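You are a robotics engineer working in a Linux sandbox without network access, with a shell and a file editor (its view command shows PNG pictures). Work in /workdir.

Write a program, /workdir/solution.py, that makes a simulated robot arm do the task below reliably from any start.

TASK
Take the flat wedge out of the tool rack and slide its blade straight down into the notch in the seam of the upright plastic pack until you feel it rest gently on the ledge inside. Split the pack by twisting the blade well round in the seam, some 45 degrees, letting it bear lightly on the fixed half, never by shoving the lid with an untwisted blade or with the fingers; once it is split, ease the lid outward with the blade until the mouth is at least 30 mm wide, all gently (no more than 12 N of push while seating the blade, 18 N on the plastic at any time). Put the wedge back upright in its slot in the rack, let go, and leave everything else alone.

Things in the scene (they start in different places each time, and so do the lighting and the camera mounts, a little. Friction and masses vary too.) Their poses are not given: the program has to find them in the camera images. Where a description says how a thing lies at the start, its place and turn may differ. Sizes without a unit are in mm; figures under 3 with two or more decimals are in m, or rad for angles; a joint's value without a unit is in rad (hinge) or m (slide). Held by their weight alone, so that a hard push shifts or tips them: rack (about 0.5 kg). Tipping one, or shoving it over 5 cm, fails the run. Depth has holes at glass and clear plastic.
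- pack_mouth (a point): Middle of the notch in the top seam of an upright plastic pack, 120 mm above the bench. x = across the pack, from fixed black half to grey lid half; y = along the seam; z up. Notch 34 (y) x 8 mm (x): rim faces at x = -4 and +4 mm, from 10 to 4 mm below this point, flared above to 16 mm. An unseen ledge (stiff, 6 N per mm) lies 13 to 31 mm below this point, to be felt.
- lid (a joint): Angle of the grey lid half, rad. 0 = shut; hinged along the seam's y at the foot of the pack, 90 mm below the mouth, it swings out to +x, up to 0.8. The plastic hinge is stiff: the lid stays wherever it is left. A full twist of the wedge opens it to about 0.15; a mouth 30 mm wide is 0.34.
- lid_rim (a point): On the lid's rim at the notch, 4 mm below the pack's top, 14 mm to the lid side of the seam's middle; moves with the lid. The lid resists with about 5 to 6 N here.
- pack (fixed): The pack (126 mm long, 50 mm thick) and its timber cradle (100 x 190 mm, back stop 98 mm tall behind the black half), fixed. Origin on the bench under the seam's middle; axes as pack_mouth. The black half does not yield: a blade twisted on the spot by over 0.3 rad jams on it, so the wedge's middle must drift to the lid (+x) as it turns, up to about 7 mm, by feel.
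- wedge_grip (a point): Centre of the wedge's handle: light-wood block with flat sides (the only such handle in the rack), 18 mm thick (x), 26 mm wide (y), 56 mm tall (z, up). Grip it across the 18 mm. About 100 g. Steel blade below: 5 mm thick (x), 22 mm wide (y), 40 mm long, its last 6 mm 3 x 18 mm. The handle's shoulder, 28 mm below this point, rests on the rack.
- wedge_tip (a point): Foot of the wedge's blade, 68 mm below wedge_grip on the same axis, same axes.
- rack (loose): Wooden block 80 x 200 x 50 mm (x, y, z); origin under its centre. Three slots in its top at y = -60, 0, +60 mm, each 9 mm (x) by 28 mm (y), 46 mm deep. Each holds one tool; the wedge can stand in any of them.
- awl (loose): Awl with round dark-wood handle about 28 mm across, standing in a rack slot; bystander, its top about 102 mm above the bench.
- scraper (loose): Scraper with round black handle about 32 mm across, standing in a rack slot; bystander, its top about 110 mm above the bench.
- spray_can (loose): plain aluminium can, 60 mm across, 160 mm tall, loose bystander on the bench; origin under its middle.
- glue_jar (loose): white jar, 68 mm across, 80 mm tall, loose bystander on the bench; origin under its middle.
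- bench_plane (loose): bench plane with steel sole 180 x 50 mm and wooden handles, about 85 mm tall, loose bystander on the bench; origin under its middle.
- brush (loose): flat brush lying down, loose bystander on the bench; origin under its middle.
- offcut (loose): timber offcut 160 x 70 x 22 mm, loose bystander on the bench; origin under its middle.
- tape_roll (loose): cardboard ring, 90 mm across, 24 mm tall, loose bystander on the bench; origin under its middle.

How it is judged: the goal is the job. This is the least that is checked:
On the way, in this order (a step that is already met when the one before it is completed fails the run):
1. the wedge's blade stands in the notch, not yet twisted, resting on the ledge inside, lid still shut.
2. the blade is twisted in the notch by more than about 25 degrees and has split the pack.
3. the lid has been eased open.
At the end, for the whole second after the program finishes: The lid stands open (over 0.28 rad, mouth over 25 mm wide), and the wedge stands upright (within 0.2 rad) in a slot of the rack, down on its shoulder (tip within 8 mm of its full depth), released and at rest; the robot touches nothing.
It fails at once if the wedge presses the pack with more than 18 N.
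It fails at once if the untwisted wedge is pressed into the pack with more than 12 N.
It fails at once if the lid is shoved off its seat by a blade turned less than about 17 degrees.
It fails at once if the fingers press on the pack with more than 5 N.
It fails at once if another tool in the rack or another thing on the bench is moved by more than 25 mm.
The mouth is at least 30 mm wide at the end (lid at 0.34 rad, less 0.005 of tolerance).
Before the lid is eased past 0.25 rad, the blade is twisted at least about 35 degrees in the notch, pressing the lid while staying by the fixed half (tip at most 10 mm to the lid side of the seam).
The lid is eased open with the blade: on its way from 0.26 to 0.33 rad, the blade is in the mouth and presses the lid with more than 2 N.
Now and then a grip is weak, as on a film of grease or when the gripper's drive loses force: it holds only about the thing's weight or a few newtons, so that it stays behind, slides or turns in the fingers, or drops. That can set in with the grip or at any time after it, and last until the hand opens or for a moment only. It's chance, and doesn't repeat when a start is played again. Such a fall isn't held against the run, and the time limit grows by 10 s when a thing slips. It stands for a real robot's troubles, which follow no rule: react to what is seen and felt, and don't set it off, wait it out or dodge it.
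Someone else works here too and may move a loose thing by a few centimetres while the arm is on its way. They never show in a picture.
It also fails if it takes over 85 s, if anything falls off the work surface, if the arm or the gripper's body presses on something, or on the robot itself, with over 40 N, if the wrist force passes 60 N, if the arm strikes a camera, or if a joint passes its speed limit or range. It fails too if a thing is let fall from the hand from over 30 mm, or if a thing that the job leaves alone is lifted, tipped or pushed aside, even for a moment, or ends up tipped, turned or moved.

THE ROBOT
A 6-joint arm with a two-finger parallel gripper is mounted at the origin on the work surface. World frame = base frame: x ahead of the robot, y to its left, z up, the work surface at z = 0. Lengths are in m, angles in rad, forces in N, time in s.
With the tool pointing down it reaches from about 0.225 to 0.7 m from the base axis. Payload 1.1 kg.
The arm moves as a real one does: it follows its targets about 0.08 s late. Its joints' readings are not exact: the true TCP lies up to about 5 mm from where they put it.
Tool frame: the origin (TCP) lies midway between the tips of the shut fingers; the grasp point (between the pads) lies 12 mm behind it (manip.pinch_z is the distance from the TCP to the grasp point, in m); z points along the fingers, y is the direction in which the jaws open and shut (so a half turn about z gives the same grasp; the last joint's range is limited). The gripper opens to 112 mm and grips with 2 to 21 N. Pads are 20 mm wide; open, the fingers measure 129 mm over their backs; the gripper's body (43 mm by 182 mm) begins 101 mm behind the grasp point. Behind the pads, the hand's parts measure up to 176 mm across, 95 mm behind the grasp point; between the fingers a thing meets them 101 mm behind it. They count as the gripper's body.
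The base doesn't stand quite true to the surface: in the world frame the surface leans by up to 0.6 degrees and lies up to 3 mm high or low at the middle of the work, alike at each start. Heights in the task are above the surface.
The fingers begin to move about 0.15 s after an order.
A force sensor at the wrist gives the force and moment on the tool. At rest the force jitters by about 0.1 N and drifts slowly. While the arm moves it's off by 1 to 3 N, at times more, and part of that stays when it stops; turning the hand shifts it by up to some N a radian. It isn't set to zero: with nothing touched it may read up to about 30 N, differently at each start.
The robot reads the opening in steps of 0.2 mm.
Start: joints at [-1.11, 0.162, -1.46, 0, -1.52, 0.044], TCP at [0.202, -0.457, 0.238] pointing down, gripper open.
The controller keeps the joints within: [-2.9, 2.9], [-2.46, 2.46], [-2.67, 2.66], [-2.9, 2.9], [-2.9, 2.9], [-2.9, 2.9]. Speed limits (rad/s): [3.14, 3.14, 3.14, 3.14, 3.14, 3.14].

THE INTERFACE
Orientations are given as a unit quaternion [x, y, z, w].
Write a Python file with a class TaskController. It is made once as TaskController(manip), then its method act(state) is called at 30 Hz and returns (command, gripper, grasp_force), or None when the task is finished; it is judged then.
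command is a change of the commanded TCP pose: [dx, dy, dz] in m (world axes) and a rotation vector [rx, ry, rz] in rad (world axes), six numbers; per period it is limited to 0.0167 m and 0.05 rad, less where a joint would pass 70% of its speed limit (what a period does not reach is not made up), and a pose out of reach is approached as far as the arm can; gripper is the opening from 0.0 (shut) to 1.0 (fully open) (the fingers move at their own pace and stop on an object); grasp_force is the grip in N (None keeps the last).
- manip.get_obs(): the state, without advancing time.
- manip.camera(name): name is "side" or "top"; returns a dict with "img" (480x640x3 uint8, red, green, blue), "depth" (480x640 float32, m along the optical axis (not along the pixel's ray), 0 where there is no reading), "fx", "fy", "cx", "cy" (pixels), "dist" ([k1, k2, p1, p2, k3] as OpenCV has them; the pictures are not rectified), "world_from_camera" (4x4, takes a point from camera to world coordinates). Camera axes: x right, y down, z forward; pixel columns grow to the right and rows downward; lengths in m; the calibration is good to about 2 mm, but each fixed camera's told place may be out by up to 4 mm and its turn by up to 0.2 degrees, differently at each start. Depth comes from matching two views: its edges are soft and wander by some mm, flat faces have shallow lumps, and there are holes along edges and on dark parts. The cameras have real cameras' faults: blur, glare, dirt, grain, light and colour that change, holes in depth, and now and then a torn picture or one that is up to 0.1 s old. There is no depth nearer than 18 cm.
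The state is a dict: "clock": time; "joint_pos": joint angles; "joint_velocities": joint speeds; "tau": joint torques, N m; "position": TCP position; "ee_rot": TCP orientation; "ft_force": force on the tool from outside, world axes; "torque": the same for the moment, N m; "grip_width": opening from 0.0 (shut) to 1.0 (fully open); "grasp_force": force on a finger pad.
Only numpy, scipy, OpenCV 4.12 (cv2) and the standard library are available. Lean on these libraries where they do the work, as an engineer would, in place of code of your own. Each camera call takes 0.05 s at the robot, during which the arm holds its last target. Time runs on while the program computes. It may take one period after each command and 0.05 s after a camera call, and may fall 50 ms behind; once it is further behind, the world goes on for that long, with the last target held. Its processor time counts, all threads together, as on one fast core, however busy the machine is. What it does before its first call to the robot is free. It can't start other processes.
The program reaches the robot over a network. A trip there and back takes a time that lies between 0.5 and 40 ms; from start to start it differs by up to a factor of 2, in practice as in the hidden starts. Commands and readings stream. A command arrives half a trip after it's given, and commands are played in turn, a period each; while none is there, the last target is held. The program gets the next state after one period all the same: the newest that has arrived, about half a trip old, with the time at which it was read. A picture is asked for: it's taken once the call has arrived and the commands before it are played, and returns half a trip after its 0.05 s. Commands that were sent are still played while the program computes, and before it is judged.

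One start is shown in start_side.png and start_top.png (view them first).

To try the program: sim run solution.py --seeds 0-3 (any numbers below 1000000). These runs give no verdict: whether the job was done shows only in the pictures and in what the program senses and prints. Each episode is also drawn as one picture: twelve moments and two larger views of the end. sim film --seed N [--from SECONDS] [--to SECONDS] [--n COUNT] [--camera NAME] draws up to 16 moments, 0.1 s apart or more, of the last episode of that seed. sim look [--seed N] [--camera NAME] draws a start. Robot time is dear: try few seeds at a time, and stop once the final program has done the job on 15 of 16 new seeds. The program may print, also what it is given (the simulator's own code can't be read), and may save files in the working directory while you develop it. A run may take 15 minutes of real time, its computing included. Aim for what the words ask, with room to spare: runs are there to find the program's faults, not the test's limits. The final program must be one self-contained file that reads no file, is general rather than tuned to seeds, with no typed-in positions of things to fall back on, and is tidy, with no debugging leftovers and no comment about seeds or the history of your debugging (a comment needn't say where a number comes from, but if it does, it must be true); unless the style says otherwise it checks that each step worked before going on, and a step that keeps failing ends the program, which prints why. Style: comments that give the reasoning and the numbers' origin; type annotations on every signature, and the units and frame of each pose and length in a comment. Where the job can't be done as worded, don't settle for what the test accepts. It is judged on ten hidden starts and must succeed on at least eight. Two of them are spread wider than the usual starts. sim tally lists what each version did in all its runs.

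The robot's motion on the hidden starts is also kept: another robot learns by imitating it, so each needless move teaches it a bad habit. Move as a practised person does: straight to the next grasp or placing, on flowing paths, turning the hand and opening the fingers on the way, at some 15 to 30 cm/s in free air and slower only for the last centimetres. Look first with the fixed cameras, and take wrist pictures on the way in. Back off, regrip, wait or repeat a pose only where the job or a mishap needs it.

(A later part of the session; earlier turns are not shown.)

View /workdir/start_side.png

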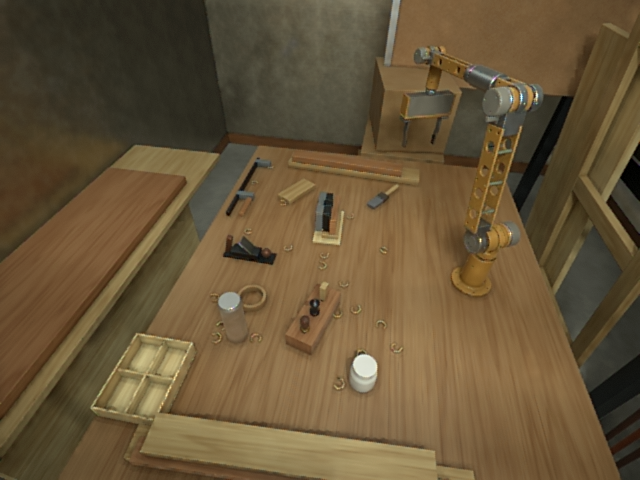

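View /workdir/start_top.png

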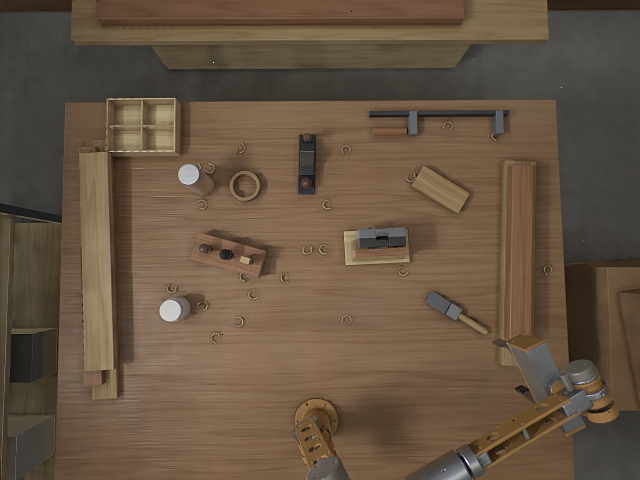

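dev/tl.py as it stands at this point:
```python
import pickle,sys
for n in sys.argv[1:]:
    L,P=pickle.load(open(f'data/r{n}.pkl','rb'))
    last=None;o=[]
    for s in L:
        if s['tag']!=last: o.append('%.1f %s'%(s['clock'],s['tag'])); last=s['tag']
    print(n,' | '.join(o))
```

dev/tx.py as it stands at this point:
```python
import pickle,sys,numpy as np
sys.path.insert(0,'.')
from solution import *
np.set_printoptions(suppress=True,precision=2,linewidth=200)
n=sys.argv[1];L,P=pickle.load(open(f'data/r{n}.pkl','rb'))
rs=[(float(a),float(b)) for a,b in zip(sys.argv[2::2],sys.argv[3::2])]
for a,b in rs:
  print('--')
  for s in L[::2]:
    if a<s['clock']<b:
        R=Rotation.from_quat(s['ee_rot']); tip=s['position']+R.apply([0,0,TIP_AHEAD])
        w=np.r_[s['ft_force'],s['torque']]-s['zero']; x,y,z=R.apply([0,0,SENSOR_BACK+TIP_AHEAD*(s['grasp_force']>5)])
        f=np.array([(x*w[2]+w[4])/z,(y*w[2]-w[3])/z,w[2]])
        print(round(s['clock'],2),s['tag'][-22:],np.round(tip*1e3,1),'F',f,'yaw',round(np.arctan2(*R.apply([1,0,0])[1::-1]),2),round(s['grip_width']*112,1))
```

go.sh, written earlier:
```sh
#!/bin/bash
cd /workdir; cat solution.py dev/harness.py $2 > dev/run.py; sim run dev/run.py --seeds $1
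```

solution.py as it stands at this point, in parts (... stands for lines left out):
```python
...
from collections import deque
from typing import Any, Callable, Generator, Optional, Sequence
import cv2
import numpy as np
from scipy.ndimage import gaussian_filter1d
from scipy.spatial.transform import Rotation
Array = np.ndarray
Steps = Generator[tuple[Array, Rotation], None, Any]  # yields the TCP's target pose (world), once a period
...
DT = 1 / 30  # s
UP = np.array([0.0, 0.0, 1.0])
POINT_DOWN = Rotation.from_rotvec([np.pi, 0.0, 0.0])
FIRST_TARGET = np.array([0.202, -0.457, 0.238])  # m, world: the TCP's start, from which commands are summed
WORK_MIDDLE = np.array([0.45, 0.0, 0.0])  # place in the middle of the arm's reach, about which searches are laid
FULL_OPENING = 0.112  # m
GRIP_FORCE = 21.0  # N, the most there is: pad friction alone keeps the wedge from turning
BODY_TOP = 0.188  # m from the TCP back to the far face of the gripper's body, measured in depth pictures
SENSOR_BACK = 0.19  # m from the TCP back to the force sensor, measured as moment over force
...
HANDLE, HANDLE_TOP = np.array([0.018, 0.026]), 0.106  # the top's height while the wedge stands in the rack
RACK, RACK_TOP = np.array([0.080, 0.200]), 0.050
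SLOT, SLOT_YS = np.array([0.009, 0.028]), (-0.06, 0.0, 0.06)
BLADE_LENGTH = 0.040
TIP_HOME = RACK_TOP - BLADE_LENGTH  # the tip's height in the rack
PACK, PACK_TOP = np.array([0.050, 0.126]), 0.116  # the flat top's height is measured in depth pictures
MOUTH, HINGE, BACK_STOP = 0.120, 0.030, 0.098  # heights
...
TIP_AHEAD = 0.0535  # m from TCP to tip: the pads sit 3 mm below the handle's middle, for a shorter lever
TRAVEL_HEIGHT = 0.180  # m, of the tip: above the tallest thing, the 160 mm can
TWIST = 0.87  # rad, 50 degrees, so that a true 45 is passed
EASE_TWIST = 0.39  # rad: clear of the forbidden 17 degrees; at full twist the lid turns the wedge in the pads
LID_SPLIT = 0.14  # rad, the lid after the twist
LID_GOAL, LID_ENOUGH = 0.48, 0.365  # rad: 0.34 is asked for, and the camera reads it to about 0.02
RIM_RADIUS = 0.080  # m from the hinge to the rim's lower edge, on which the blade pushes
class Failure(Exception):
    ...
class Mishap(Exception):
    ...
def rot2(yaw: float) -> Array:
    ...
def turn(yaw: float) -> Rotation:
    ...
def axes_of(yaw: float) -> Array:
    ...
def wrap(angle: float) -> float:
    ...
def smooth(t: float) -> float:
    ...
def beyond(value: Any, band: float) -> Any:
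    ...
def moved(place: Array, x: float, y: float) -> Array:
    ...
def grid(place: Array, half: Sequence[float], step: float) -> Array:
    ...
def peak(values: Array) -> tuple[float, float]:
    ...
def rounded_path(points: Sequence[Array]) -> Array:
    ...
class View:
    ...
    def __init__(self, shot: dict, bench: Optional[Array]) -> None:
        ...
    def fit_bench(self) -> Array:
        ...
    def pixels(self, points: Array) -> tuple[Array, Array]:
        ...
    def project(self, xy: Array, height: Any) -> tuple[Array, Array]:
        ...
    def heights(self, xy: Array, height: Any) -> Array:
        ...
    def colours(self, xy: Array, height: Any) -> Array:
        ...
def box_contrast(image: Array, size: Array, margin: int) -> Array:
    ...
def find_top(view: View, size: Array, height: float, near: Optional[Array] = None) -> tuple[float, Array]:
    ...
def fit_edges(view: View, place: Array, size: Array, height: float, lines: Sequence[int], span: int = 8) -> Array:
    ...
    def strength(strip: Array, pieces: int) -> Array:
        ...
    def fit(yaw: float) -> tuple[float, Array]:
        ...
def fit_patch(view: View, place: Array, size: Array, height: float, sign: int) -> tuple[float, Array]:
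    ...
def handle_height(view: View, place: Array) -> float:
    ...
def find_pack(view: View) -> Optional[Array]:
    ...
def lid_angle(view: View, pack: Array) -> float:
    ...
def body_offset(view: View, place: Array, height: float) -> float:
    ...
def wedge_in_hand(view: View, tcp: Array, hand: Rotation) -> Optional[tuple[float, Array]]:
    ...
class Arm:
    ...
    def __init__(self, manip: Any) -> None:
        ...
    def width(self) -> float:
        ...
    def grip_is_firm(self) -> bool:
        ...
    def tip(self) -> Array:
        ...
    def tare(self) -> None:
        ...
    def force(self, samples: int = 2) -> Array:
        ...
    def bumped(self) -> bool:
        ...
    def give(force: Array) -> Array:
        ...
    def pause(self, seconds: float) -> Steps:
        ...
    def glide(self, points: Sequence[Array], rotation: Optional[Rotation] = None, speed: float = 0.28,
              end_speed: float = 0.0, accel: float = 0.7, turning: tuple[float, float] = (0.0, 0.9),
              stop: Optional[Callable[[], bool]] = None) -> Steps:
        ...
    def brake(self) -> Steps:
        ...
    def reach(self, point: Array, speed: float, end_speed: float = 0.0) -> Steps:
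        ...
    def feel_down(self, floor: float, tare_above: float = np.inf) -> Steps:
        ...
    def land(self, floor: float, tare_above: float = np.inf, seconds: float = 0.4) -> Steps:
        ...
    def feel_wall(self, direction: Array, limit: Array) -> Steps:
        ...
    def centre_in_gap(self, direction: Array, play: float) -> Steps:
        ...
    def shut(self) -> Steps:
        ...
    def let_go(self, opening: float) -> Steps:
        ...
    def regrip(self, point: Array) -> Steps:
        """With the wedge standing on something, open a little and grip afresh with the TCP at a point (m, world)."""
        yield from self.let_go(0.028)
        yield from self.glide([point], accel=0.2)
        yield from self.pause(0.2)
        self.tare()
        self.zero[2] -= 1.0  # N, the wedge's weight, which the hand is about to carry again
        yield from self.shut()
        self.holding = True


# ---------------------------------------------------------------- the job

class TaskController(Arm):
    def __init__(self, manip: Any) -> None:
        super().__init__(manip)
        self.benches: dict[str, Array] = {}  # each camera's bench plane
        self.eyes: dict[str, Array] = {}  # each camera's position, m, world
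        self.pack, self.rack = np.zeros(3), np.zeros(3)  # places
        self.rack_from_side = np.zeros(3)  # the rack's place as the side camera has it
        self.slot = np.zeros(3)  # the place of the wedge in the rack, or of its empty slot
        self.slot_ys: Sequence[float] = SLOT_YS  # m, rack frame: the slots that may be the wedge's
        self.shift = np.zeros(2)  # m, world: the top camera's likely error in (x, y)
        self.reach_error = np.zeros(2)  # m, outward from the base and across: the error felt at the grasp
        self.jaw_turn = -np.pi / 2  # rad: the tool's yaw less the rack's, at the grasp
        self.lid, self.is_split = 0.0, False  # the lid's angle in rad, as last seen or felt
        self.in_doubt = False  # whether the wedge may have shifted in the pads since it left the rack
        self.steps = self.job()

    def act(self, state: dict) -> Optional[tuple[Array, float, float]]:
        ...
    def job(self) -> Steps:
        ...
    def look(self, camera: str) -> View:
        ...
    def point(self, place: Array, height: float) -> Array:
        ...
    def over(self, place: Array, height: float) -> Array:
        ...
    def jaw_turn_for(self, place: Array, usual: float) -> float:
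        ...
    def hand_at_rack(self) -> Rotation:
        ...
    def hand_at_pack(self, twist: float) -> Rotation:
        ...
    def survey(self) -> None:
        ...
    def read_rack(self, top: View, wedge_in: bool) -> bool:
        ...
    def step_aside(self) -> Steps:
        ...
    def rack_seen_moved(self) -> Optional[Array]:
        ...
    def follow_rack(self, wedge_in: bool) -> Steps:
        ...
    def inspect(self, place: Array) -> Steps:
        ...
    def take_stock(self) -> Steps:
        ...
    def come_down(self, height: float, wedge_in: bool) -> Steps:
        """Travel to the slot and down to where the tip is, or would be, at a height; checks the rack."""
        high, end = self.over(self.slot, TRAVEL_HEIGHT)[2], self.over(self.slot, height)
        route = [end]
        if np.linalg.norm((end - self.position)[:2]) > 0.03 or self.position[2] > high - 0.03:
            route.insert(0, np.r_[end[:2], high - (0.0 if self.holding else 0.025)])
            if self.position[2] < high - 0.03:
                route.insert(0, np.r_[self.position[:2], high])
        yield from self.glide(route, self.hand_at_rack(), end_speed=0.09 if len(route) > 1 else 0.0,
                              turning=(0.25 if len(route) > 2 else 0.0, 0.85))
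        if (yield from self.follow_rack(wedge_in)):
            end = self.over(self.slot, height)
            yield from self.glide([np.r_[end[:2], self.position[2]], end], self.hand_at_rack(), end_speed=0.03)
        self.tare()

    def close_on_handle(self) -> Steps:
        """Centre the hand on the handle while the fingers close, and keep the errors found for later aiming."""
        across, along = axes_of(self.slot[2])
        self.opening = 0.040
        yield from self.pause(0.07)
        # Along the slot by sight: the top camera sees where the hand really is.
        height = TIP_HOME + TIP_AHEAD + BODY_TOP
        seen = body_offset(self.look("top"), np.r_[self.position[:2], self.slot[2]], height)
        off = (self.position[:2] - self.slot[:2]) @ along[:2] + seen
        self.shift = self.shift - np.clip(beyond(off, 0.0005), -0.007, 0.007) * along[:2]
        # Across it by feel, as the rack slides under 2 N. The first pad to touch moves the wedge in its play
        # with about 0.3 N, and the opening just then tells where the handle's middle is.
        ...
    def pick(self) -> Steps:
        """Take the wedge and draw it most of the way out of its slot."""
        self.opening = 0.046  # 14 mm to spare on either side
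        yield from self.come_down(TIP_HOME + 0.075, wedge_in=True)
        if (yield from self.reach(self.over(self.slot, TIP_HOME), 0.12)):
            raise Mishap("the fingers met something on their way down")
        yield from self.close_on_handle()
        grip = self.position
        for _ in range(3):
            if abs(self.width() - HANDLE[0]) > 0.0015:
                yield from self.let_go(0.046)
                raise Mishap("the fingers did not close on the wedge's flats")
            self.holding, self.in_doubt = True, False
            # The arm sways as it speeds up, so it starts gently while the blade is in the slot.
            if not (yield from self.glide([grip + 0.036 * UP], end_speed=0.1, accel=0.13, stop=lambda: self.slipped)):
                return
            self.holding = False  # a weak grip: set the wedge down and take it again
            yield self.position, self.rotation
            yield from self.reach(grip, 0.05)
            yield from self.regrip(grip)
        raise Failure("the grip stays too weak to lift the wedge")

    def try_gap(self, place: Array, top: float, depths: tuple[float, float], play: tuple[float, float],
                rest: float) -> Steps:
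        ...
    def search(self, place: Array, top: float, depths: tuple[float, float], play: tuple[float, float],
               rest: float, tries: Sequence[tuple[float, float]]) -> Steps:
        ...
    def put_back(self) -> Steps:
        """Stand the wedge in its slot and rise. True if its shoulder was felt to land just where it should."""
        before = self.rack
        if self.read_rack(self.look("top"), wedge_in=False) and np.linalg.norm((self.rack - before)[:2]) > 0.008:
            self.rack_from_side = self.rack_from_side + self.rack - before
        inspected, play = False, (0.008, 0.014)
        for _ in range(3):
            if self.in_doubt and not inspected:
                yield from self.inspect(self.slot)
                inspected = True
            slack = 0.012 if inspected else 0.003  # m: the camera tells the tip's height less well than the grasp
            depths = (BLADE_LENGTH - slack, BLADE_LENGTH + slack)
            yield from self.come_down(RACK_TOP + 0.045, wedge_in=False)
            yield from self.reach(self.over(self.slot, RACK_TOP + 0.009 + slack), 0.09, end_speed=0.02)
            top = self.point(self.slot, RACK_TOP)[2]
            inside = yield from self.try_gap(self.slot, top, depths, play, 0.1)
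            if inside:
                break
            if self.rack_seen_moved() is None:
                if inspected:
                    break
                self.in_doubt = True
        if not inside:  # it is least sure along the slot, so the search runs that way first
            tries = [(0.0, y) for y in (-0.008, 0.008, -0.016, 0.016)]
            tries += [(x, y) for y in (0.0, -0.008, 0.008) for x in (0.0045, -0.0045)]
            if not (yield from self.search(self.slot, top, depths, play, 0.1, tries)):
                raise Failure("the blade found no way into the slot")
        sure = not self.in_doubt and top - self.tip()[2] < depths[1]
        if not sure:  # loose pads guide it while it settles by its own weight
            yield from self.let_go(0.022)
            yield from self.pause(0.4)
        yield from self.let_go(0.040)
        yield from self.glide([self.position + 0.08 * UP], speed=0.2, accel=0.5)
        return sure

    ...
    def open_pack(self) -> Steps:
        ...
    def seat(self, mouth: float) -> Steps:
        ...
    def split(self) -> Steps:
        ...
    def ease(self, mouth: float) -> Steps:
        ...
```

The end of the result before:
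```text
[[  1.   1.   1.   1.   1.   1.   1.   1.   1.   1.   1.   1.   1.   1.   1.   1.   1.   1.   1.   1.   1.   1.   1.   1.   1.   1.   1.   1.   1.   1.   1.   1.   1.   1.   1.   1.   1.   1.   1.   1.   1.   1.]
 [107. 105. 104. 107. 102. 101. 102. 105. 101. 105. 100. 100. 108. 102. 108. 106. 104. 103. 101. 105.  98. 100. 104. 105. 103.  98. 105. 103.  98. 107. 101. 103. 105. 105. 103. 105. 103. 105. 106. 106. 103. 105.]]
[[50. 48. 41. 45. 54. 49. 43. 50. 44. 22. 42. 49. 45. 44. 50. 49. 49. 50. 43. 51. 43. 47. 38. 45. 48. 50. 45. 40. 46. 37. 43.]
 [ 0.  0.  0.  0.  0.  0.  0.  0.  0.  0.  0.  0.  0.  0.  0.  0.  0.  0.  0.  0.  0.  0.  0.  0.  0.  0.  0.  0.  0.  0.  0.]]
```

```bash
cd /workdir && sim run solution.py --seeds 105 | grep -v drawn; sim run solution.py --seeds 110-114 | grep -v drawn
```

```text
seed 105: ran (22.59 s, 0.07 s of it while the program computed)
  peaks (forces smoothed over 0.04 s; joint_speed as a share of its limit): {'wrist_N': 7.53, 'joint_speed': 0.39}
  printed:
    Done at try 1: the lid stands at 0.45 rad and the wedge is in the rack.
1 run
seed 110: ran (24.77 s, 0.11 s of it while the program computed)
  peaks (forces smoothed over 0.04 s; joint_speed as a share of its limit): {'wrist_N': 7.45, 'joint_speed': 0.4}
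  printed:
    Done at try 1: the lid stands at 0.42 rad and the wedge is in the rack.
seed 111: ran (23.7 s, 0.12 s of it while the program computed)
  peaks (forces smoothed over 0.04 s; joint_speed as a share of its limit): {'wrist_N': 7.59, 'joint_speed': 0.41}
  printed:
    Done at try 1: the lid stands at 0.49 rad and the wedge is in the rack.
seed 112: ran (38.04 s)
  peaks (forces smoothed over 0.04 s; joint_speed as a share of its limit): {'wrist_N': 8.15, 'joint_speed': 0.45}
  printed:
    Done at try 1: the lid stands at 0.46 rad and the wedge is in the rack.
seed 113: ran (22.33 s, 0.12 s of it while the program computed)
  peaks (forces smoothed over 0.04 s; joint_speed as a share of its limit): {'wrist_N': 7.3, 'joint_speed': 0.4}
  printed:
    Done at try 1: the lid stands at 0.45 rad and the wedge is in the rack.
seed 114: ran (24.33 s)
  peaks (forces smoothed over 0.04 s; joint_speed as a share of its limit): {'wrist_N': 7.25, 'joint_speed': 0.41}
  printed:
    Done at try 1: the lid stands at 0.40 rad and the wedge is in the rack.
5 run
```

View /workdir/pics/film_62_112.png

```bash
cd /workdir && ls -t pics | head -8; sim tally | tail -5; python3 -m py_compile solution.py && echo ok
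```

```text
The path /workdir/pics/film_62_112.png does not exist. Please provide a valid path.
```

```text
film_71_114.png
film_71_113.png
film_71_112.png
film_71_111.png
film_71_110.png
film_66_105.png
sl.png
film_65_105.png
version 17, solution.py: 4 runs, on seeds 100-103; peak wrist force 8 N, highest fall 0 mm, largest shift of a thing to be left alone 0 mm
version 18, dev/run.py: 1 runs, on seeds 103; peak wrist force 8 N, highest fall 0 mm, largest shift of a thing to be left alone 0 mm
version 19, solution.py: 5 runs, on seeds 103-107; peak wrist force 8 N, highest fall 0 mm, largest shift of a thing to be left alone 1 mm
version 20, dev/run.py: 2 runs, on seeds 104-105; peak wrist force 8 N, highest fall 0 mm, largest shift of a thing to be left alone 2 mm
version 21, solution.py as it stands: 6 runs, on seeds 105,110-114; peak wrist force 8 N, highest fall 0 mm, largest shift of a thing to be left alone 0 mm
ok
```

View /workdir/pics/film_71_112.png

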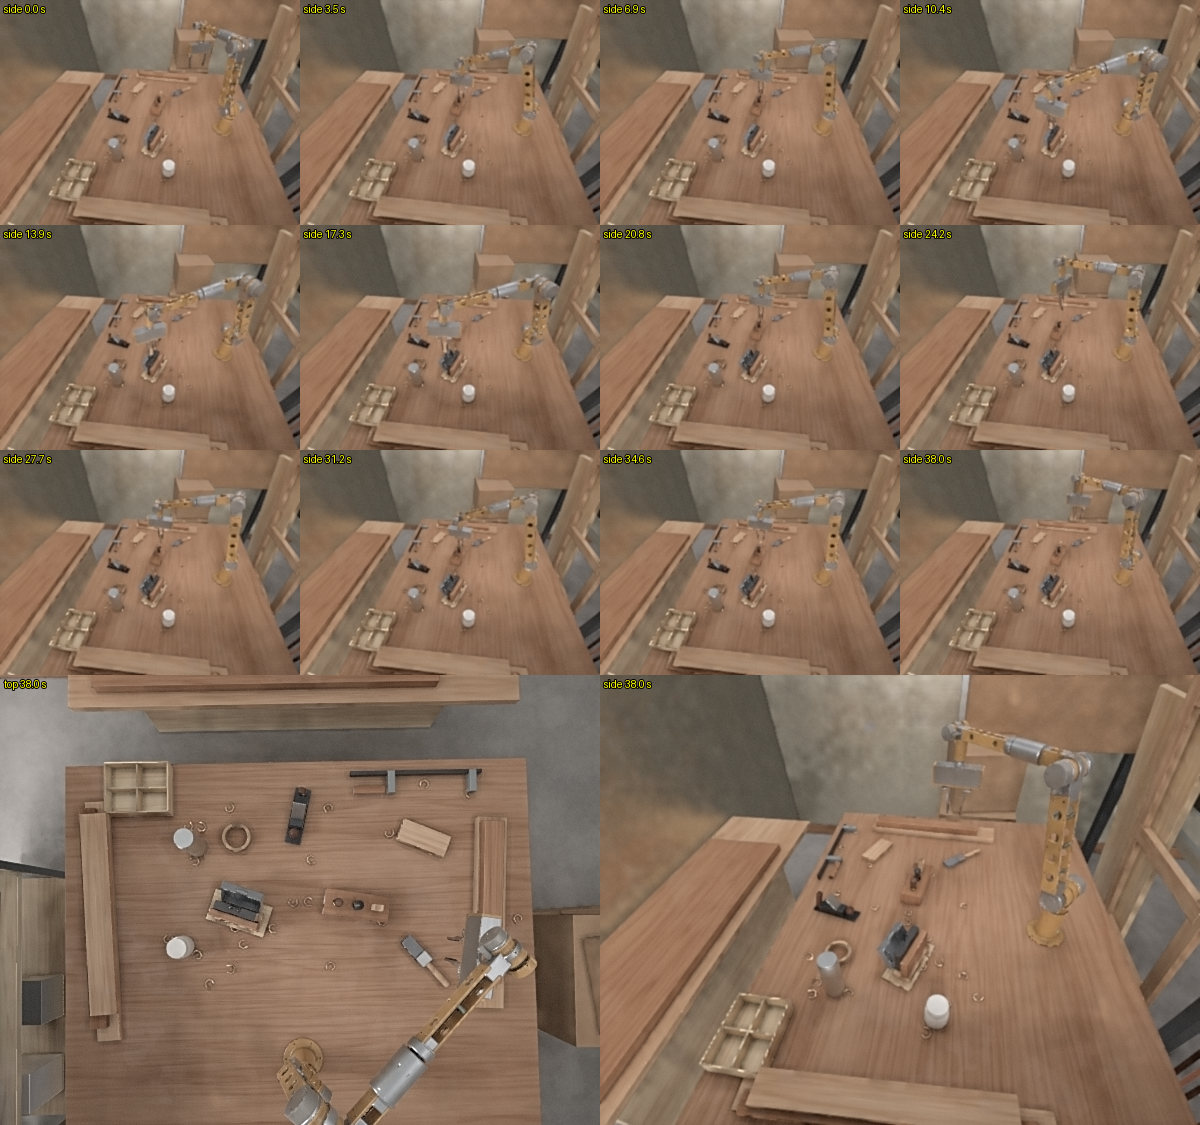

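```bash
cd /workdir && dev/go.sh 112 dev/f6.py | grep -v drawn; python3 dev/tl.py 42; sed -i 's/range(0,42)/range(42,43)/' dev/sl.py; python3 dev/sl.py; python3 dev/tx.py 42 3 6.5 18 24
```

```text
seed 112: ran (56.33 s, 0.09 s of it while the program computed)
  peaks (forces smoothed over 0.04 s; joint_speed as a share of its limit): {'wrist_N': 7.69, 'joint_speed': 0.51}
  printed:
    gap 9.89 True 17.3
    ease 14.79 0.14 0.48479173024767735 False
    gap 20.02 False -4.2
    flag 20.02 doubt True slip False gf 20.99 w 18.0
    inspect 23.16 0.010000000000000897 [0.0038 0.     0.049 ]
    gap 28.52 False -8.6
    gap 31.07 False -8.7
    gap 33.71 False -8.6
    gap 36.44 False -8.7
    gap 39.31 False -8.5
    gap 41.91 False -8.6
    gap 44.51 False -8.4
    gap 47.08 False -8.7
    gap 49.67 False -8.5
    gap 52.38 False -8.6
    gap 54.91 False -8.5
    Stopped: the blade found no way into the slot.
    log 42 end 54.9
1 run
42 0.0 pick.come_.glide | 2.1 pick.reach.glide | 3.0 pick.close.pause | 3.0 pick.close | 3.3 pick.close.glide | 3.7 pick.close.shut | 4.3 pick.glide | 5.1 open_.glide | 7.7 open_.seat.try_g.try_g.land.feel_ | 9.4 open_.seat.try_g.try_g.land | 9.9 open_.split | 11.8 open_.split.glide | 12.4 open_.ease.ease | 14.5 open_.ease.ease.glide | 14.8 put_b.come_.glide | 17.3 put_b.reach.glide | 17.9 put_b.try_g.try_g.land.feel_ | 18.6 put_b.try_g.try_g.land | 18.7 put_b.try_g.try_g.glide | 18.9 put_b.try_g.try_g.centr.feel_ | 19.6 put_b.try_g.try_g.centr.glide | 20.0 put_b.inspe.inspe.glide | 22.9 put_b.inspe.inspe.pause | 23.2 put_b.come_.glide | 25.7 put_b.reach.glide | 26.2 put_b.try_g.try_g.land.feel_ | 27.1 put_b.try_g.try_g.land | 27.2 put_b.try_g.try_g.glide | 27.4 put_b.try_g.try_g.centr.feel_ | 28.1 put_b.try_g.try_g.centr.glide | 28.5 put_b.searc.glide | 29.0 put_b.searc.try_g.try_g.land.feel_ | 29.6 put_b.searc.try_g.try_g.land | 29.7 put_b.searc.try_g.try_g.glide | 29.9 put_b.searc.try_g.try_g.centr.feel_ | 30.7 put_b.searc.try_g.try_g.centr.glide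 | 31.1 put_b.searc.glide | 31.6 put_b.searc.try_g.try_g.land.feel_ | 32.2 put_b.searc.try_g.try_g.land | 32.3 put_b.searc.try_g.try_g.glide | 32.6 put_b.searc.try_g.try_g.centr.feel_ | 33.3 put_b.searc.try_g.try_g.centr.glide | 33.7 put_b.searc.glide | 34.3 put_b.searc.try_g.try_g.land.feel_ | 34.9 put_b.searc.try_g.try_g.land | 35.0 put_b.searc.try_g.try_g.glide | 35.3 put_b.searc.try_g.try_g.centr.feel_ | 36.0 put_b.searc.try_g.try_g.centr.glide | 36.4 put_b.searc.glide | 37.2 put_b.searc.try_g.try_g.land.feel_ | 37.8 put_b.searc.try_g.try_g.land | 37.9 put_b.searc.try_g.try_g.glide | 38.1 put_b.searc.try_g.try_g.centr.feel_ | 38.9 put_b.searc.try_g.try_g.centr.glide | 39.3 put_b.searc.glide | 39.8 put_b.searc.try_g.try_g.land.feel_ | 40.4 put_b.searc.try_g.try_g.land | 40.5 put_b.searc.try_g.try_g.glide | 40.8 put_b.searc.try_g.try_g.centr.feel_ | 41.5 put_b.searc.try_g.try_g.centr.glide | 41.9 put_b.searc.glide | 42.3 put_b.searc.try_g.try_g.land.feel_ | 42.9 put_b.searc.try_g.try_g.land | 43.0 put_b.searc.try_g.try_g.glide | 43.3 put_b.searc.try_g.try_g.centr.feel_ | 44.1 put_b.searc.try_g.try_g.centr.glide | 44.5 put_b.searc.glide | 45.0 put_b.searc.try_g.try_g.land.feel_ | 45.5 put_b.searc.try_g.try_g.land | 45.6 put_b.searc.try_g.try_g.glide | 45.9 put_b.searc.try_g.try_g.centr.feel_ | 46.7 put_b.searc.try_g.try_g.centr.glide | 47.1 put_b.searc.glide | 47.5 put_b.searc.try_g.try_g.land.feel_ | 48.1 put_b.searc.try_g.try_g.land | 48.2 put_b.searc.try_g.try_g.glide | 48.4 put_b.searc.try_g.try_g.centr.feel_ | 49.3 put_b.searc.try_g.try_g.centr.glide | 49.7 put_b.searc.glide | 50.3 put_b.searc.try_g.try_g.land.feel_ | 50.9 put_b.searc.try_g.try_g.land | 51.0 put_b.searc.try_g.try_g.glide | 51.2 put_b.searc.try_g.try_g.centr.feel_ | 52.0 put_b.searc.try_g.try_g.centr.glide | 52.4 put_b.searc.glide | 52.8 put_b.searc.try_g.try_g.land.feel_ | 53.4 put_b.searc.try_g.try_g.land | 53.5 put_b.searc.try_g.try_g.glide | 53.7 put_b.searc.try_g.try_g.centr.feel_ | 54.5 put_b.searc.try_g.try_g.centr.glide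 | 54.9 
42 True rack [ 478.3 -167.6   -9.7] y (-0.06,) handle [ 1.5 -1.1] slot [ 6.7 -0.8] diff [5.2 0.3] rackmove [ 5.6 -1.8]
[0.5 0.  1.2]
--
3.12 pick.close [ 468.3 -228.7   15.9] F [ 0.05 -0.04  0.  ] yaw -1.74 45.9
3.19 pick.close [ 468.2 -228.6   15.8] F [ 0.16  0.09 -0.1 ] yaw -1.74 42.2
3.26 pick.close [ 468.  -228.9   15.7] F [ 0.16  0.08 -0.55] yaw -1.74 40.7
3.33 pick.close.glide [ 467.6 -229.5   15.4] F [ 0.09  0.08 -0.33] yaw -1.73 39.6
3.39 pick.close.glide [ 466.6 -230.2   14.5] F [ 0.04  0.12 -0.23] yaw -1.74 38.0
3.46 pick.close.glide [ 466.3 -230.5   14.1] F [-0.32  0.11 -1.06] yaw -1.74 36.3
3.52 pick.close.glide [ 470.8 -232.3   14.4] F [ 0.01  0.15 -0.31] yaw -1.74 35.8
3.59 pick.close.glide [ 476.1 -234.8   14.8] F [ 0.75 -0.24  0.24] yaw -1.74 35.6
3.66 pick.close.shut [ 477.9 -235.6   15.2] F [ 0.18 -0.01 -0.2 ] yaw -1.74 35.6
3.73 pick.close.shut [ 478.6 -235.9   15.3] F [ 0.25 -0.01 -0.3 ] yaw -1.74 35.6
3.79 pick.close.shut [ 478.6 -236.    15.4] F [ 0.1  -0.05 -0.2 ] yaw -1.74 35.6
3.86 pick.close.shut [ 478.7 -236.    15.5] F [ 0.1  -0.04 -0.33] yaw -1.74 34.7
3.92 pick.close.shut [ 478.1 -235.8   15.6] F [ 0.01 -0.05  0.08] yaw -1.74 32.5
3.99 pick.close.shut [ 476.6 -234.9   15.6] F [-0.13  0.16 -0.2 ] yaw -1.74 29.9
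4.06 pick.close.shut [ 476.5 -234.9   15.6] F [-0.4   0.03 -0.23] yaw -1.74 27.3
4.12 pick.close.shut [ 476.3 -234.7   15.7] F [-1.44  0.08  0.84] yaw -1.74 24.6
4.19 pick.close.shut [ 475.3 -234.5   15.7] F [-2.92  0.1   2.14] yaw -1.74 22.0
4.26 pick.close.shut [ 475.4 -234.4   15.7] F [-2.52  0.34  2.11] yaw -1.73 19.3
4.33 pick.glide [ 475.6 -234.4   15.7] F [-1.51  0.05  1.56] yaw -1.73 18.0
4.39 pick.glide [ 475.6 -234.4   15.7] F [-1.52 -0.05  1.11] yaw -1.73 18.0
4.46 pick.glide [ 475.6 -234.4   15.7] F [-2.21  0.15  1.39] yaw -1.73 18.0
4.53 pick.glide [ 476.1 -234.5   15.7] F [-1.68  0.17  0.  ] yaw -1.73 18.0
4.59 pick.glide [ 476.7 -234.4   15.8] F [-1.2  -0.04 -1.67] yaw -1.73 18.0
4.66 pick.glide [ 476.7 -234.2   16.7] F [-1.02  0.12 -1.56] yaw -1.73 18.0
4.72 pick.glide [ 476.8 -234.1   19. ] F [-1.28  0.14 -0.47] yaw -1.73 18.0
4.79 pick.glide [ 477.3 -234.3   22.4] F [-1.13  0.19 -0.95] yaw -1.74 18.0
4.86 pick.glide [ 477.9 -234.6   26.6] F [-1.16  0.15 -1.49] yaw -1.74 18.0
4.92 pick.glide [ 478.3 -234.7   31.3] F [-1.16  0.11 -1.37] yaw -1.74 18.0
4.99 pick.glide [ 478.5 -234.9   36.4] F [-1.23  0.19 -1.41] yaw -1.74 18.0
5.06 pick.glide [ 478.7 -234.9   41.8] F [-1.25  0.2  -1.31] yaw -1.74 18.0
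5.12 open_.glide [ 478.8 -235.    47.7] F [-1.31  0.15 -0.67] yaw -1.74 18.0
5.19 open_.glide [ 479.8 -235.3   54.7] F [-0.26 -0.1  -1.62] yaw -1.74 18.0
5.26 open_.glide [ 480.2 -235.5   63.9] F [ 0.05 -0.16 -3.53] yaw -1.74 18.0
5.33 open_.glide [ 480.8 -235.7   75.7] F [ 0.06 -0.01 -3.77] yaw -1.74 18.0
5.39 open_.glide [ 481.3 -235.9   90.6] F [ 0.07  0.   -5.13] yaw -1.74 18.0
5.46 open_.glide [ 481.7 -236.1  108.2] F [ 0.03 -0.03 -2.01] yaw -1.74 18.0
5.53 open_.glide [ 482.1 -236.3  127.1] F [ 0.08 -0.04 -2.36] yaw -1.74 18.0
5.59 open_.glide [ 482.4 -236.3  145.7] F [ 0.05 -0.06 -1.51] yaw -1.74 18.0
5.66 open_.glide [ 483.1 -234.8  162.3] F [ 0.1  -0.27  0.58] yaw -1.74 18.0
5.72 open_.glide [ 483.2 -230.1  175.3] F [ 0.06 -0.2   0.24] yaw -1.74 18.0
5.79 open_.glide [ 483.1 -222.4  184.6] F [ 0.07 -0.3  -0.88] yaw -1.75 18.0
5.86 open_.glide [ 482.9 -211.5  190.9] F [-0.04 -0.2  -2.99] yaw -1.75 18.0
5.92 open_.glide [ 484.5 -197.7  196.2] F [ 0.01 -0.15 -0.59] yaw -1.76 18.0
5.99 open_.glide [ 485.6 -180.2  197.9] F [ 0.08 -0.03 -1.06] yaw -1.77 18.0
6.06 open_.glide [ 485.5 -161.2  197.9] F [ 0.06  0.04 -0.75] yaw -1.77 18.0
6.12 open_.glide [ 485.1 -142.1  197.9] F [ 0.01 -0.04 -0.18] yaw -1.78 18.0
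6.19 open_.glide [ 484.6 -123.   197.8] F [-0.3   0.02 -0.8 ] yaw -1.79 18.0
6.26 open_.glide [ 485.3 -104.3  197.8] F [ 0.03 -0.01  0.66] yaw -1.8 18.0
6.33 open_.glide [485.8 -85.5 197.9] F [-0.02  0.01 -1.  ] yaw -1.81 18.0
6.39 open_.glide [486.1 -66.8 197.9] F [-0.03 -0.01 -3.37] yaw -1.82 18.0
6.46 open_.glide [486.6 -48.1 197.9] F [-0.07 -0.1  -2.35] yaw -1.83 18.0
--
18.06 try_g.try_g.land.feel_ [ 484.8 -236.    65.1] F [-0.05  0.03  0.44] yaw -1.7 18.0
18.12 try_g.try_g.land.feel_ [ 484.7 -235.9   63.6] F [ 0.   -0.   -0.04] yaw -1.7 18.0
18.19 try_g.try_g.land.feel_ [ 484.6 -235.9   62. ] F [-0.    0.02 -0.36] yaw -1.7 18.0
18.26 try_g.try_g.land.feel_ [ 484.5 -235.8   60.4] F [ 0.05 -0.01 -0.78] yaw -1.7 18.0
18.32 try_g.try_g.land.feel_ [ 484.4 -235.7   58.9] F [ 0.01 -0.06 -0.26] yaw -1.7 18.0
18.39 try_g.try_g.land.feel_ [ 484.4 -235.7   57.3] F [0.02 0.   0.17] yaw -1.7 18.0
18.46 try_g.try_g.land.feel_ [ 484.3 -235.7   55.7] F [-0.01  0.    0.51] yaw -1.7 18.0
18.52 try_g.try_g.land.feel_ [ 484.4 -235.7   55.6] F [0.06 0.13 3.76] yaw -1.7 18.0
18.59 put_b.try_g.try_g.land [ 484.4 -235.7   55.6] F [0.09 0.16 4.24] yaw -1.7 18.0
18.66 ut_b.try_g.try_g.glide [ 484.4 -235.7   55.6] F [0.02 0.16 4.33] yaw -1.7 18.0
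18.73 ut_b.try_g.try_g.glide [ 484.4 -235.7   55.6] F [0.07 0.12 4.37] yaw -1.7 18.0
18.79 ut_b.try_g.try_g.glide [ 484.4 -235.7   55.6] F [0.01 0.08 3.86] yaw -1.7 18.0
18.86 ut_b.try_g.try_g.glide [ 483.9 -235.5   55.7] F [ 0.38 -0.18  1.14] yaw -1.7 18.0
18.93 ry_g.try_g.centr.feel_ [ 482.8 -235.    55.7] F [ 0.05 -0.07  0.34] yaw -1.7 18.0
18.99 ry_g.try_g.centr.feel_ [ 482.4 -234.8   55.8] F [0.03 0.01 0.11] yaw -1.7 18.0
19.06 ry_g.try_g.centr.feel_ [ 482.4 -234.8   55.9] F [-0.02 -0.02 -0.42] yaw -1.7 18.0
19.12 ry_g.try_g.centr.feel_ [ 482.8 -235.    57.3] F [0.04 0.   0.7 ] yaw -1.7 18.0
19.19 ry_g.try_g.centr.feel_ [ 482.7 -235.    58.5] F [0.07 0.02 0.16] yaw -1.7 18.0
19.26 ry_g.try_g.centr.feel_ [ 481.8 -235.    58.9] F [-0.07  0.02  0.2 ] yaw -1.7 18.0
19.32 ry_g.try_g.centr.feel_ [ 480.6 -234.8   59.1] F [0.05 0.02 0.38] yaw -1.7 18.0
19.39 ry_g.try_g.centr.feel_ [ 479.3 -234.7   59.1] F [0.06 0.04 0.08] yaw -1.7 18.0
19.46 ry_g.try_g.centr.feel_ [ 478.  -234.7   59.1] F [-0.01  0.04  0.35] yaw -1.7 18.0
19.52 ry_g.try_g.centr.feel_ [ 476.8 -234.6   59.2] F [ 0.03 -0.05 -0.16] yaw -1.7 18.0
19.59 ry_g.try_g.centr.feel_ [ 475.6 -234.5   59.2] F [ 0.03 -0.02 -0.14] yaw -1.7 18.0
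19.66 ry_g.try_g.centr.glide [ 474.5 -234.4   59.2] F [ 0.01  0.   -0.22] yaw -1.7 18.0
19.73 ry_g.try_g.centr.glide [ 473.2 -233.9   59.2] F [ 0.01 -0.05  0.18] yaw -1.7 18.0
19.79 ry_g.try_g.centr.glide [ 472.5 -233.6   59.2] F [-0.64  0.36  0.05] yaw -1.7 18.0
19.86 ry_g.try_g.centr.glide [ 475.  -234.5   59.1] F [ 0.04  0.01 -0.56] yaw -1.7 18.0
19.93 ry_g.try_g.centr.glide [ 478.4 -235.3   59.3] F [ 0.03 -0.02  0.61] yaw -1.7 18.0
19.99 ry_g.try_g.centr.glide [ 482.4 -236.5   59.3] F [ 0.38 -0.13 -0.02] yaw -1.7 18.0
20.12 ut_b.inspe.inspe.glide [ 483.4 -236.3   59.3] F [ 0.04 -0.03 -0.  ] yaw -1.7 18.0
20.19 ut_b.inspe.inspe.glide [ 483.4 -236.    59.3] F [ 0.02  0.03 -0.2 ] yaw -1.7 18.0
20.26 ut_b.inspe.inspe.glide [ 483.4 -235.9   59.8] F [-0.    0.   -0.27] yaw -1.7 18.0
20.32 ut_b.inspe.inspe.glide [ 483.4 -235.8   60.3] F [0.01 0.05 0.14] yaw -1.7 18.0
20.39 ut_b.inspe.inspe.glide [ 483.3 -235.7   60.9] F [-0.05  0.04 -0.02] yaw -1.7 18.0
20.46 ut_b.inspe.inspe.glide [ 483.2 -235.6   61.8] F [-0.03  0.01 -0.27] yaw -1.7 18.0
20.52 ut_b.inspe.inspe.glide [ 483.1 -235.5   62.9] F [ 0.06 -0.01  0.07] yaw -1.7 18.0
20.59 ut_b.inspe.inspe.glide [ 482.9 -235.4   64.8] F [ 0.06 -0.02 -0.47] yaw -1.7 18.0
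20.66 ut_b.inspe.inspe.glide [ 483.  -235.4   67.6] F [ 0.02  0.   -1.07] yaw -1.7 18.0
20.73 ut_b.inspe.inspe.glide [ 483.2 -235.5   70.9] F [-0.02  0.01 -0.36] yaw -1.7 18.0
20.79 ut_b.inspe.inspe.glide [ 483.3 -235.6   74.6] F [-0.01 -0.01 -1.03] yaw -1.7 18.0
20.86 ut_b.inspe.inspe.glide [ 483.3 -235.6   78.5] F [ 0.06 -0.05 -0.6 ] yaw -1.7 18.0
20.93 ut_b.inspe.inspe.glide [ 483.4 -235.6   82.7] F [ 0.   -0.03 -1.12] yaw -1.7 18.0
20.99 ut_b.inspe.inspe.glide [ 483.4 -235.6   87.2] F [ 0.01  0.07 -1.31] yaw -1.68 18.0
21.06 ut_b.inspe.inspe.glide [ 483.4 -235.6   91.9] F [ 0.1   0.05 -1.23] yaw -1.66 18.0
21.12 ut_b.inspe.inspe.glide [ 483.4 -235.6   97. ] F [ 0.11  0.1  -0.15] yaw -1.62 18.0
21.19 ut_b.inspe.inspe.glide [ 483.4 -235.6  102.4] F [0.22 0.08 2.01] yaw -1.58 18.0
21.26 ut_b.inspe.inspe.glide [ 483.4 -235.6  108.1] F [0.2  0.19 1.8 ] yaw -1.53 18.0
21.32 ut_b.inspe.inspe.glide [ 483.4 -235.6  114.2] F [0.23 0.22 0.96] yaw -1.47 18.0
21.39 ut_b.inspe.inspe.glide [ 483.4 -235.6  120.6] F [ 0.24  0.27 -0.42] yaw -1.41 18.0
21.46 ut_b.inspe.inspe.glide [ 483.5 -235.6  126.9] F [0.38 0.3  0.97] yaw -1.34 18.0
21.52 ut_b.inspe.inspe.glide [ 483.5 -235.6  133.3] F [0.44 0.31 0.46] yaw -1.27 18.0
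21.59 ut_b.inspe.inspe.glide [ 483.5 -235.6  139.6] F [0.45 0.5  0.84] yaw -1.19 18.0
21.66 ut_b.inspe.inspe.glide [ 483.4 -235.6  146. ] F [ 0.53  0.56 -0.35] yaw -1.11 18.0
21.73 ut_b.inspe.inspe.glide [ 483.4 -235.6  152.3] F [ 0.61  0.65 -0.34] yaw -1.03 18.0
21.79 ut_b.inspe.inspe.glide [ 483.5 -235.6  158.6] F [0.59 0.78 2.78] yaw -0.94 18.0
21.86 ut_b.inspe.inspe.glide [ 483.5 -235.6  164.6] F [0.63 0.88 0.94] yaw -0.86 18.0
21.93 ut_b.inspe.inspe.glide [ 483.5 -235.6  170.2] F [0.65 0.99 2.07] yaw -0.77 18.0
21.99 ut_b.inspe.inspe.glide [ 483.5 -235.6  175.4] F [ 0.6   1.1  -0.48] yaw -0.68 18.0
22.06 ut_b.inspe.inspe.glide [ 483.5 -235.6  180.3] F [0.64 1.27 0.58] yaw -0.6 18.0
22.12 ut_b.inspe.inspe.glide [ 483.5 -235.6  184.9] F [0.52 1.39 0.49] yaw -0.51 18.0
22.19 ut_b.inspe.inspe.glide [ 483.5 -235.6  189. ] F [0.58 1.51 1.67] yaw -0.43 18.0
22.26 ut_b.inspe.inspe.glide [ 483.5 -235.7  192.9] F [0.57 1.51 0.34] yaw -0.35 18.0
22.32 ut_b.inspe.inspe.glide [ 483.5 -235.7  196.3] F [0.5  1.68 1.03] yaw -0.28 18.0
22.39 ut_b.inspe.inspe.glide [ 483.6 -235.7  199.4] F [0.45 1.67 1.32] yaw -0.21 18.0
22.46 ut_b.inspe.inspe.glide [ 483.6 -235.7  202.2] F [0.53 1.8  0.07] yaw -0.14 18.0
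22.52 ut_b.inspe.inspe.glide [ 483.6 -235.7  204.7] F [0.4  1.83 0.35] yaw -0.09 18.0
22.59 ut_b.inspe.inspe.glide [ 483.6 -235.7  206.8] F [0.38 1.95 0.19] yaw -0.03 18.0
22.66 ut_b.inspe.inspe.glide [ 483.6 -235.7  208.5] F [ 0.28  1.98 -0.17] yaw 0.01 18.0
22.73 ut_b.inspe.inspe.glide [ 483.7 -235.7  209.9] F [ 0.3   1.99 -0.14] yaw 0.05 18.0
22.79 ut_b.inspe.inspe.glide [ 483.9 -235.7  210.7] F [ 0.3   2.   -0.16] yaw 0.07 18.0
22.86 ut_b.inspe.inspe.pause [ 484.  -235.6  211.3] F [ 0.28  1.98 -0.07] yaw 0.09 18.0
22.93 ut_b.inspe.inspe.pause [ 484.1 -235.6  211.9] F [0.24 2.04 0.58] yaw 0.1 18.0
22.99 ut_b.inspe.inspe.pause [ 484.2 -235.6  212. ] F [0.21 2.   0.13] yaw 0.1 18.0
23.06 ut_b.inspe.inspe.pause [ 484.2 -235.6  212. ] F [0.2  2.09 0.01] yaw 0.1 18.0
23.12 ut_b.inspe.inspe.pause [ 484.1 -235.7  212. ] F [0.26 2.03 0.01] yaw 0.1 18.0
23.26 put_b.come_.glide [ 484.1 -235.7  212. ] F [ 0.23  2.01 -0.07] yaw 0.1 18.0
23.32 put_b.come_.glide [ 484.1 -235.7  211.7] F [ 0.27  1.97 -0.05] yaw 0.1 18.0
23.39 put_b.come_.glide [ 484.2 -235.7  211.5] F [0.22 2.09 0.15] yaw 0.09 18.0
23.46 put_b.come_.glide [ 484.6 -235.9  211.2] F [0.22 2.   0.44] yaw 0.07 18.0
23.52 put_b.come_.glide [ 485.  -236.   211.1] F [ 0.29  2.03 -0.63] yaw 0.04 18.0
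23.59 put_b.come_.glide [ 485.7 -236.2  210.9] F [ 0.34  1.9  -0.59] yaw 0.0 18.0
23.66 put_b.come_.glide [ 485.8 -236.1  209.9] F [ 0.36  1.82 -0.61] yaw -0.04 18.0
23.73 put_b.come_.glide [ 485.9 -236.   208.6] F [0.42 1.85 0.77] yaw -0.09 18.0
23.79 put_b.come_.glide [ 485.9 -235.9  206.9] F [0.43 1.79 0.94] yaw -0.15 18.0
23.86 put_b.come_.glide [ 485.9 -235.7  205. ] F [ 0.5   1.67 -0.61] yaw -0.22 18.0
23.93 put_b.come_.glide [ 485.9 -235.6  202.8] F [0.49 1.69 1.05] yaw -0.29 18.0
23.99 put_b.come_.glide [ 485.9 -235.4  200.3] F [0.53 1.49 0.42] yaw -0.36 18.0
```

```bash
cd /workdir && cat > dev/tc.py <<'E'
import pickle,sys,numpy as np
sys.path.insert(0,'.')
from solution import *
np.set_printoptions(suppress=True,precision=2,linewidth=250)
for n in range(int(sys.argv[1]),int(sys.argv[2])):
    L,P=pickle.load(open(f'data/r{n}.pkl','rb'))
    idx=[i for i,s in enumerate(L) if s['tag'].startswith('pick.close') and s['clock']<7 and 'pause' not in s['tag']]
    if not idx: continue
    def f(i):
        s=L[i];R=Rotation.from_quat(s['cq']); w=np.mean([np.r_[k['ft_force'],k['torque']] for k in L[i-1:i+1]],0)-s['zero']
        return -np.array([w[4]/-SENSOR_BACK,-w[3]/-SENSOR_BACK,0])@R.apply([0,1,0])
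    pre=[i for i in idx[2:] if L[i]['tag']=='pick.close']; gl=[i for i in idx if L[i]['tag'].endswith('glide')]; sh=[i for i in idx if L[i]['tag'].endswith('shut')]
    print(n,'pre',' '.join('%.0f'%(100*f(i)) for i in pre),'| touch w',round(L[gl[0]]['grip_width']*112,1) if gl else None,'|',' '.join('%.0f'%(100*f(i)) for i in gl),'| shut',' '.join('%.0f'%(100*f(i)) for i in sh))
E
python3 dev/tc.py 16 43
```

```text
33 pre -3 -3 -7 -6 -4 -7 -7 -9 -2 3 -5 -6 -5 -5 -5 -8 -8 -3 -3 -6 -1 -2 -8 -7 -7 -5 0 5 | touch w 19.8 | 17 27 26 1 -5 | shut -2
34 pre 0 1 0 -2 -6 -10 -6 -1 -5 -2 0 -6 -0 3 -0 -2 -3 8 | touch w 28.4 | 25 34 27 20 15 2 -9 -9 -0 | shut 3 23 19 -5 -4 -1 0 -8 -9 -4 -14
35 pre 1 3 -1 -2 3 5 2 -0 0 -0 -2 -6 -6 -0 3 -1 -0 0 -2 1 2 2 -0 1 2 2 4 | touch w 20.7 | 21 35 30 45 47 19 | shut 6 4
36 pre 4 3 -2 -5 -6 3 5 0 -2 -5 -2 1 1 -1 -0 1 -2 -3 1 3 1 -1 0 1 -0 -5 6 | touch w 20.7 | 20 24 31 34 34 49 | shut 52 19
37 pre 1 -3 0 3 -1 -1 3 3 5 6 4 4 3 4 2 1 2 -1 -1 | touch w 27.5 | 18 31 29 34 42 59 40 3 -5 | shut -2 3 8 9 6 5 -1 -5 -2 7
38 pre 2 2 1 -1 -2 1 4 -0 -4 -5 2 5 1 6 2 -3 -1 0 -2 -2 -3 -5 -5 -7 -3 11 | touch w 21.5 | 25 29 26 23 38 38 | shut 8 -4
39 pre 1 0 1 5 7 3 2 2 1 2 5 7 5 8 11 12 9 5 10 11 4 6 | touch w 25.1 | 19 33 34 36 41 33 18 9 | shut 11 0 -6 -0 1 -4 -18 -19
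40 pre 0 2 1 5 5 4 2 3 7 3 4 13 | touch w 33.6 | 22 28 33 23 14 9 3 -1 -14 -12 | shut -4 39 38 -5 -3 2 4 -2 -1 -0 -1 -1 -6 -9
41 pre 4 4 4 1 3 8 2 -0 -0 -2 4 9 4 -1 2 2 2 2 -1 -1 1 4 8 | touch w 24.2 | 17 17 15 19 13 2 -6 | shut -18 -17 -7 -10 -3 -2 -7
42 pre 6 10 12 12 | touch w 40.2 | 18 15 8 5 -1 -18 -11 4 -2 38 47 | shut 17 12 16 22 15 6 6 6 2 3 -5 -36 -49 -43 -95 -207 -281 -257 -240 -271
```

```bash
cd /workdir && python3 - <<'E'
s=open('solution.py').read()
def rep(a,b):
    global s
    assert s.count(a)==1,(a,s.count(a))
    s=s.replace(a,b)
rep("""        self.tare()
        while self.width() > HANDLE[0] + 0.0015 and self.opening > 0.008:
            push = self.force() @ across
            if abs(push) > 0.16:
                gap = self.width() + 0.0008 - HANDLE[0]  # the touch is noticed a period late
                error = (np.copysign(gap / 2, push) + (self.state["position"] - grip) @ across) * across
                self.reach_error = self.reach_error + rot2(-np.arctan2(grip[1], grip[0])) @ error[:2]
                yield from self.glide([grip + error], accel=0.3)
                break
""","""        self.tare()
        corrected = False
        while self.width() > HANDLE[0] + 0.0015 and self.opening > 0.008:
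            push = self.force() @ across
            gap = self.width() + 0.0008 - HANDLE[0]  # a touch is noticed a period late
            # Noise can pass for so light a touch. So an unlikely early one has to be firmer, and after a
            # correction the hand goes on feeling, for the other pad would meet the handle if it was wrong.
            if abs(push) > (0.6 if corrected or gap > 0.018 else 0.16):
                error = (np.copysign(gap / 2, push) + (self.state["position"] - grip) @ across) * across
                self.reach_error = self.reach_error + rot2(-np.arctan2(grip[1], grip[0])) @ error[:2]
                grip, corrected = grip + error, True
                yield from self.glide([grip], accel=0.3)
                if gap < 0.006:  # too small a correction to be far wrong
                    break
""")
rep("""accel=0.13, stop=lambda: self.slipped)):
                return
""","""accel=0.13, stop=lambda: self.slipped)):
                self.drawn_at = self.tip()[:2]
                return
""")
rep("""        self.shift = np.zeros(2)""","""        self.drawn_at = np.zeros(2)  # m, world, as the arm reckons: where the blade came out of the slot
        self.shift = np.zeros(2)""")
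rep("""        before = self.rack
        if self.read_rack(self.look("top"), wedge_in=False) and np.linalg.norm((self.rack - before)[:2]) > 0.008:
            self.rack_from_side = self.rack_from_side + self.rack - before
""","""        before = self.rack
        if self.read_rack(self.look("top"), wedge_in=False) and np.linalg.norm((self.rack - before)[:2]) > 0.008:
            self.rack_from_side = self.rack_from_side + self.rack - before
        else:
            # The slot is where the blade came out, to within its 3 mm of play. An aim further off is wrong.
            off = self.drawn_at - self.point(self.slot, 0.0)[:2]
            if np.abs(axes_of(self.slot[2])[:, :2] @ off).max() > 0.0035:
                self.shift = self.shift + off
""")
rep("""        if not inside:  # it is least sure along the slot, so the search runs that way first
            tries = [(0.0, y) for y in (-0.008, 0.008, -0.016, 0.016)]
            tries += [(x, y) for y in (0.0, -0.008, 0.008) for x in (0.0045, -0.0045)]
""","""        if not inside:  # nearest first, in steps a little less than the tip's room of 6 x 10 mm
            steps = ((0, 1), (1, 0), (0, 2), (2, 0), (1, 1), (1, -1))
            tries = [(0.0045 * i * sign, 0.008 * j * sign) for i, j in steps for sign in (-1, 1)]
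""")
open('solution.py','w').write(s)
E
awk 'length>120{print FILENAME": "FNR}' solution.py
cat > dev/f7.py <<'E'

_T7 = TaskController
class TaskController(_T7):
    """Injects a false first touch at an opening of 34 mm."""
    _done = False
    def force(self, samples=2):
        f = super().force(samples)
        if not self._done and not self.holding and 0.030 < self.width() < 0.0345:
            self._done = True
            return f + 0.25 * axes_of(self.slot[2])[0]
        return f
    def put_back(self):
        s = self.shift.copy()
        g = super().put_back(); first = next(g)
        print("shift change", (self.shift - s) * 1e3, "aim-drawn", (self.point(self.slot, 0)[:2] - self.drawn_at) * 1e3)
        yield first
        return (yield from g)
E
cat dev/f6.py dev/f7.py > dev/f67.py; dev/go.sh 112 dev/f67.py | grep -v drawn, ; python3 dev/tc.py 43 44; sed -i 's/range(42,43)/range(43,44)/' dev/sl.py; python3 dev/sl.py
```

```text
seed 112: ran (27.02 s)
  peaks (forces smoothed over 0.04 s; joint_speed as a share of its limit): {'wrist_N': 7.75, 'joint_speed': 0.43}
  printed:
    gap 9.97 True 17.4
    ease 14.87 0.14 0.4875498078532646 False
    shift change [0. 0.] aim-drawn [ 0.7459 -0.5762]
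    gap 24.43 True 39.6
    Done at try 1: the lid stands at 0.46 rad and the wedge is in the rack.
    log 43 end 25.5
1 run
43 pre 0 -4 -3 -4 4 4 -3 6 5 -5 -11 -8 1 6 3 6 9 3 2 3 6 6 1 -8 -7 -8 -14 -45 -58 | touch w 33.6 | 2 1 -2 0 2 1 1 -12 -13 -0 | shut -48 -36
Traceback (most recent call last):
  File "/workdir/dev/sl.py", line 32, in <module>
    cv2.imwrite('pics/sl.png',np.vstack([np.hstack(rows[i:i+3]) for i in range(0,len(rows),3)])[...,::-1])
                              ~~~~~~~~~^^^^^^^^^^^^^^^^^^^^^^^^^^^^^^^^^^^^^^^^^^^^^^^^^^^^^^^^
ValueError: need at least one array to concatenate
```

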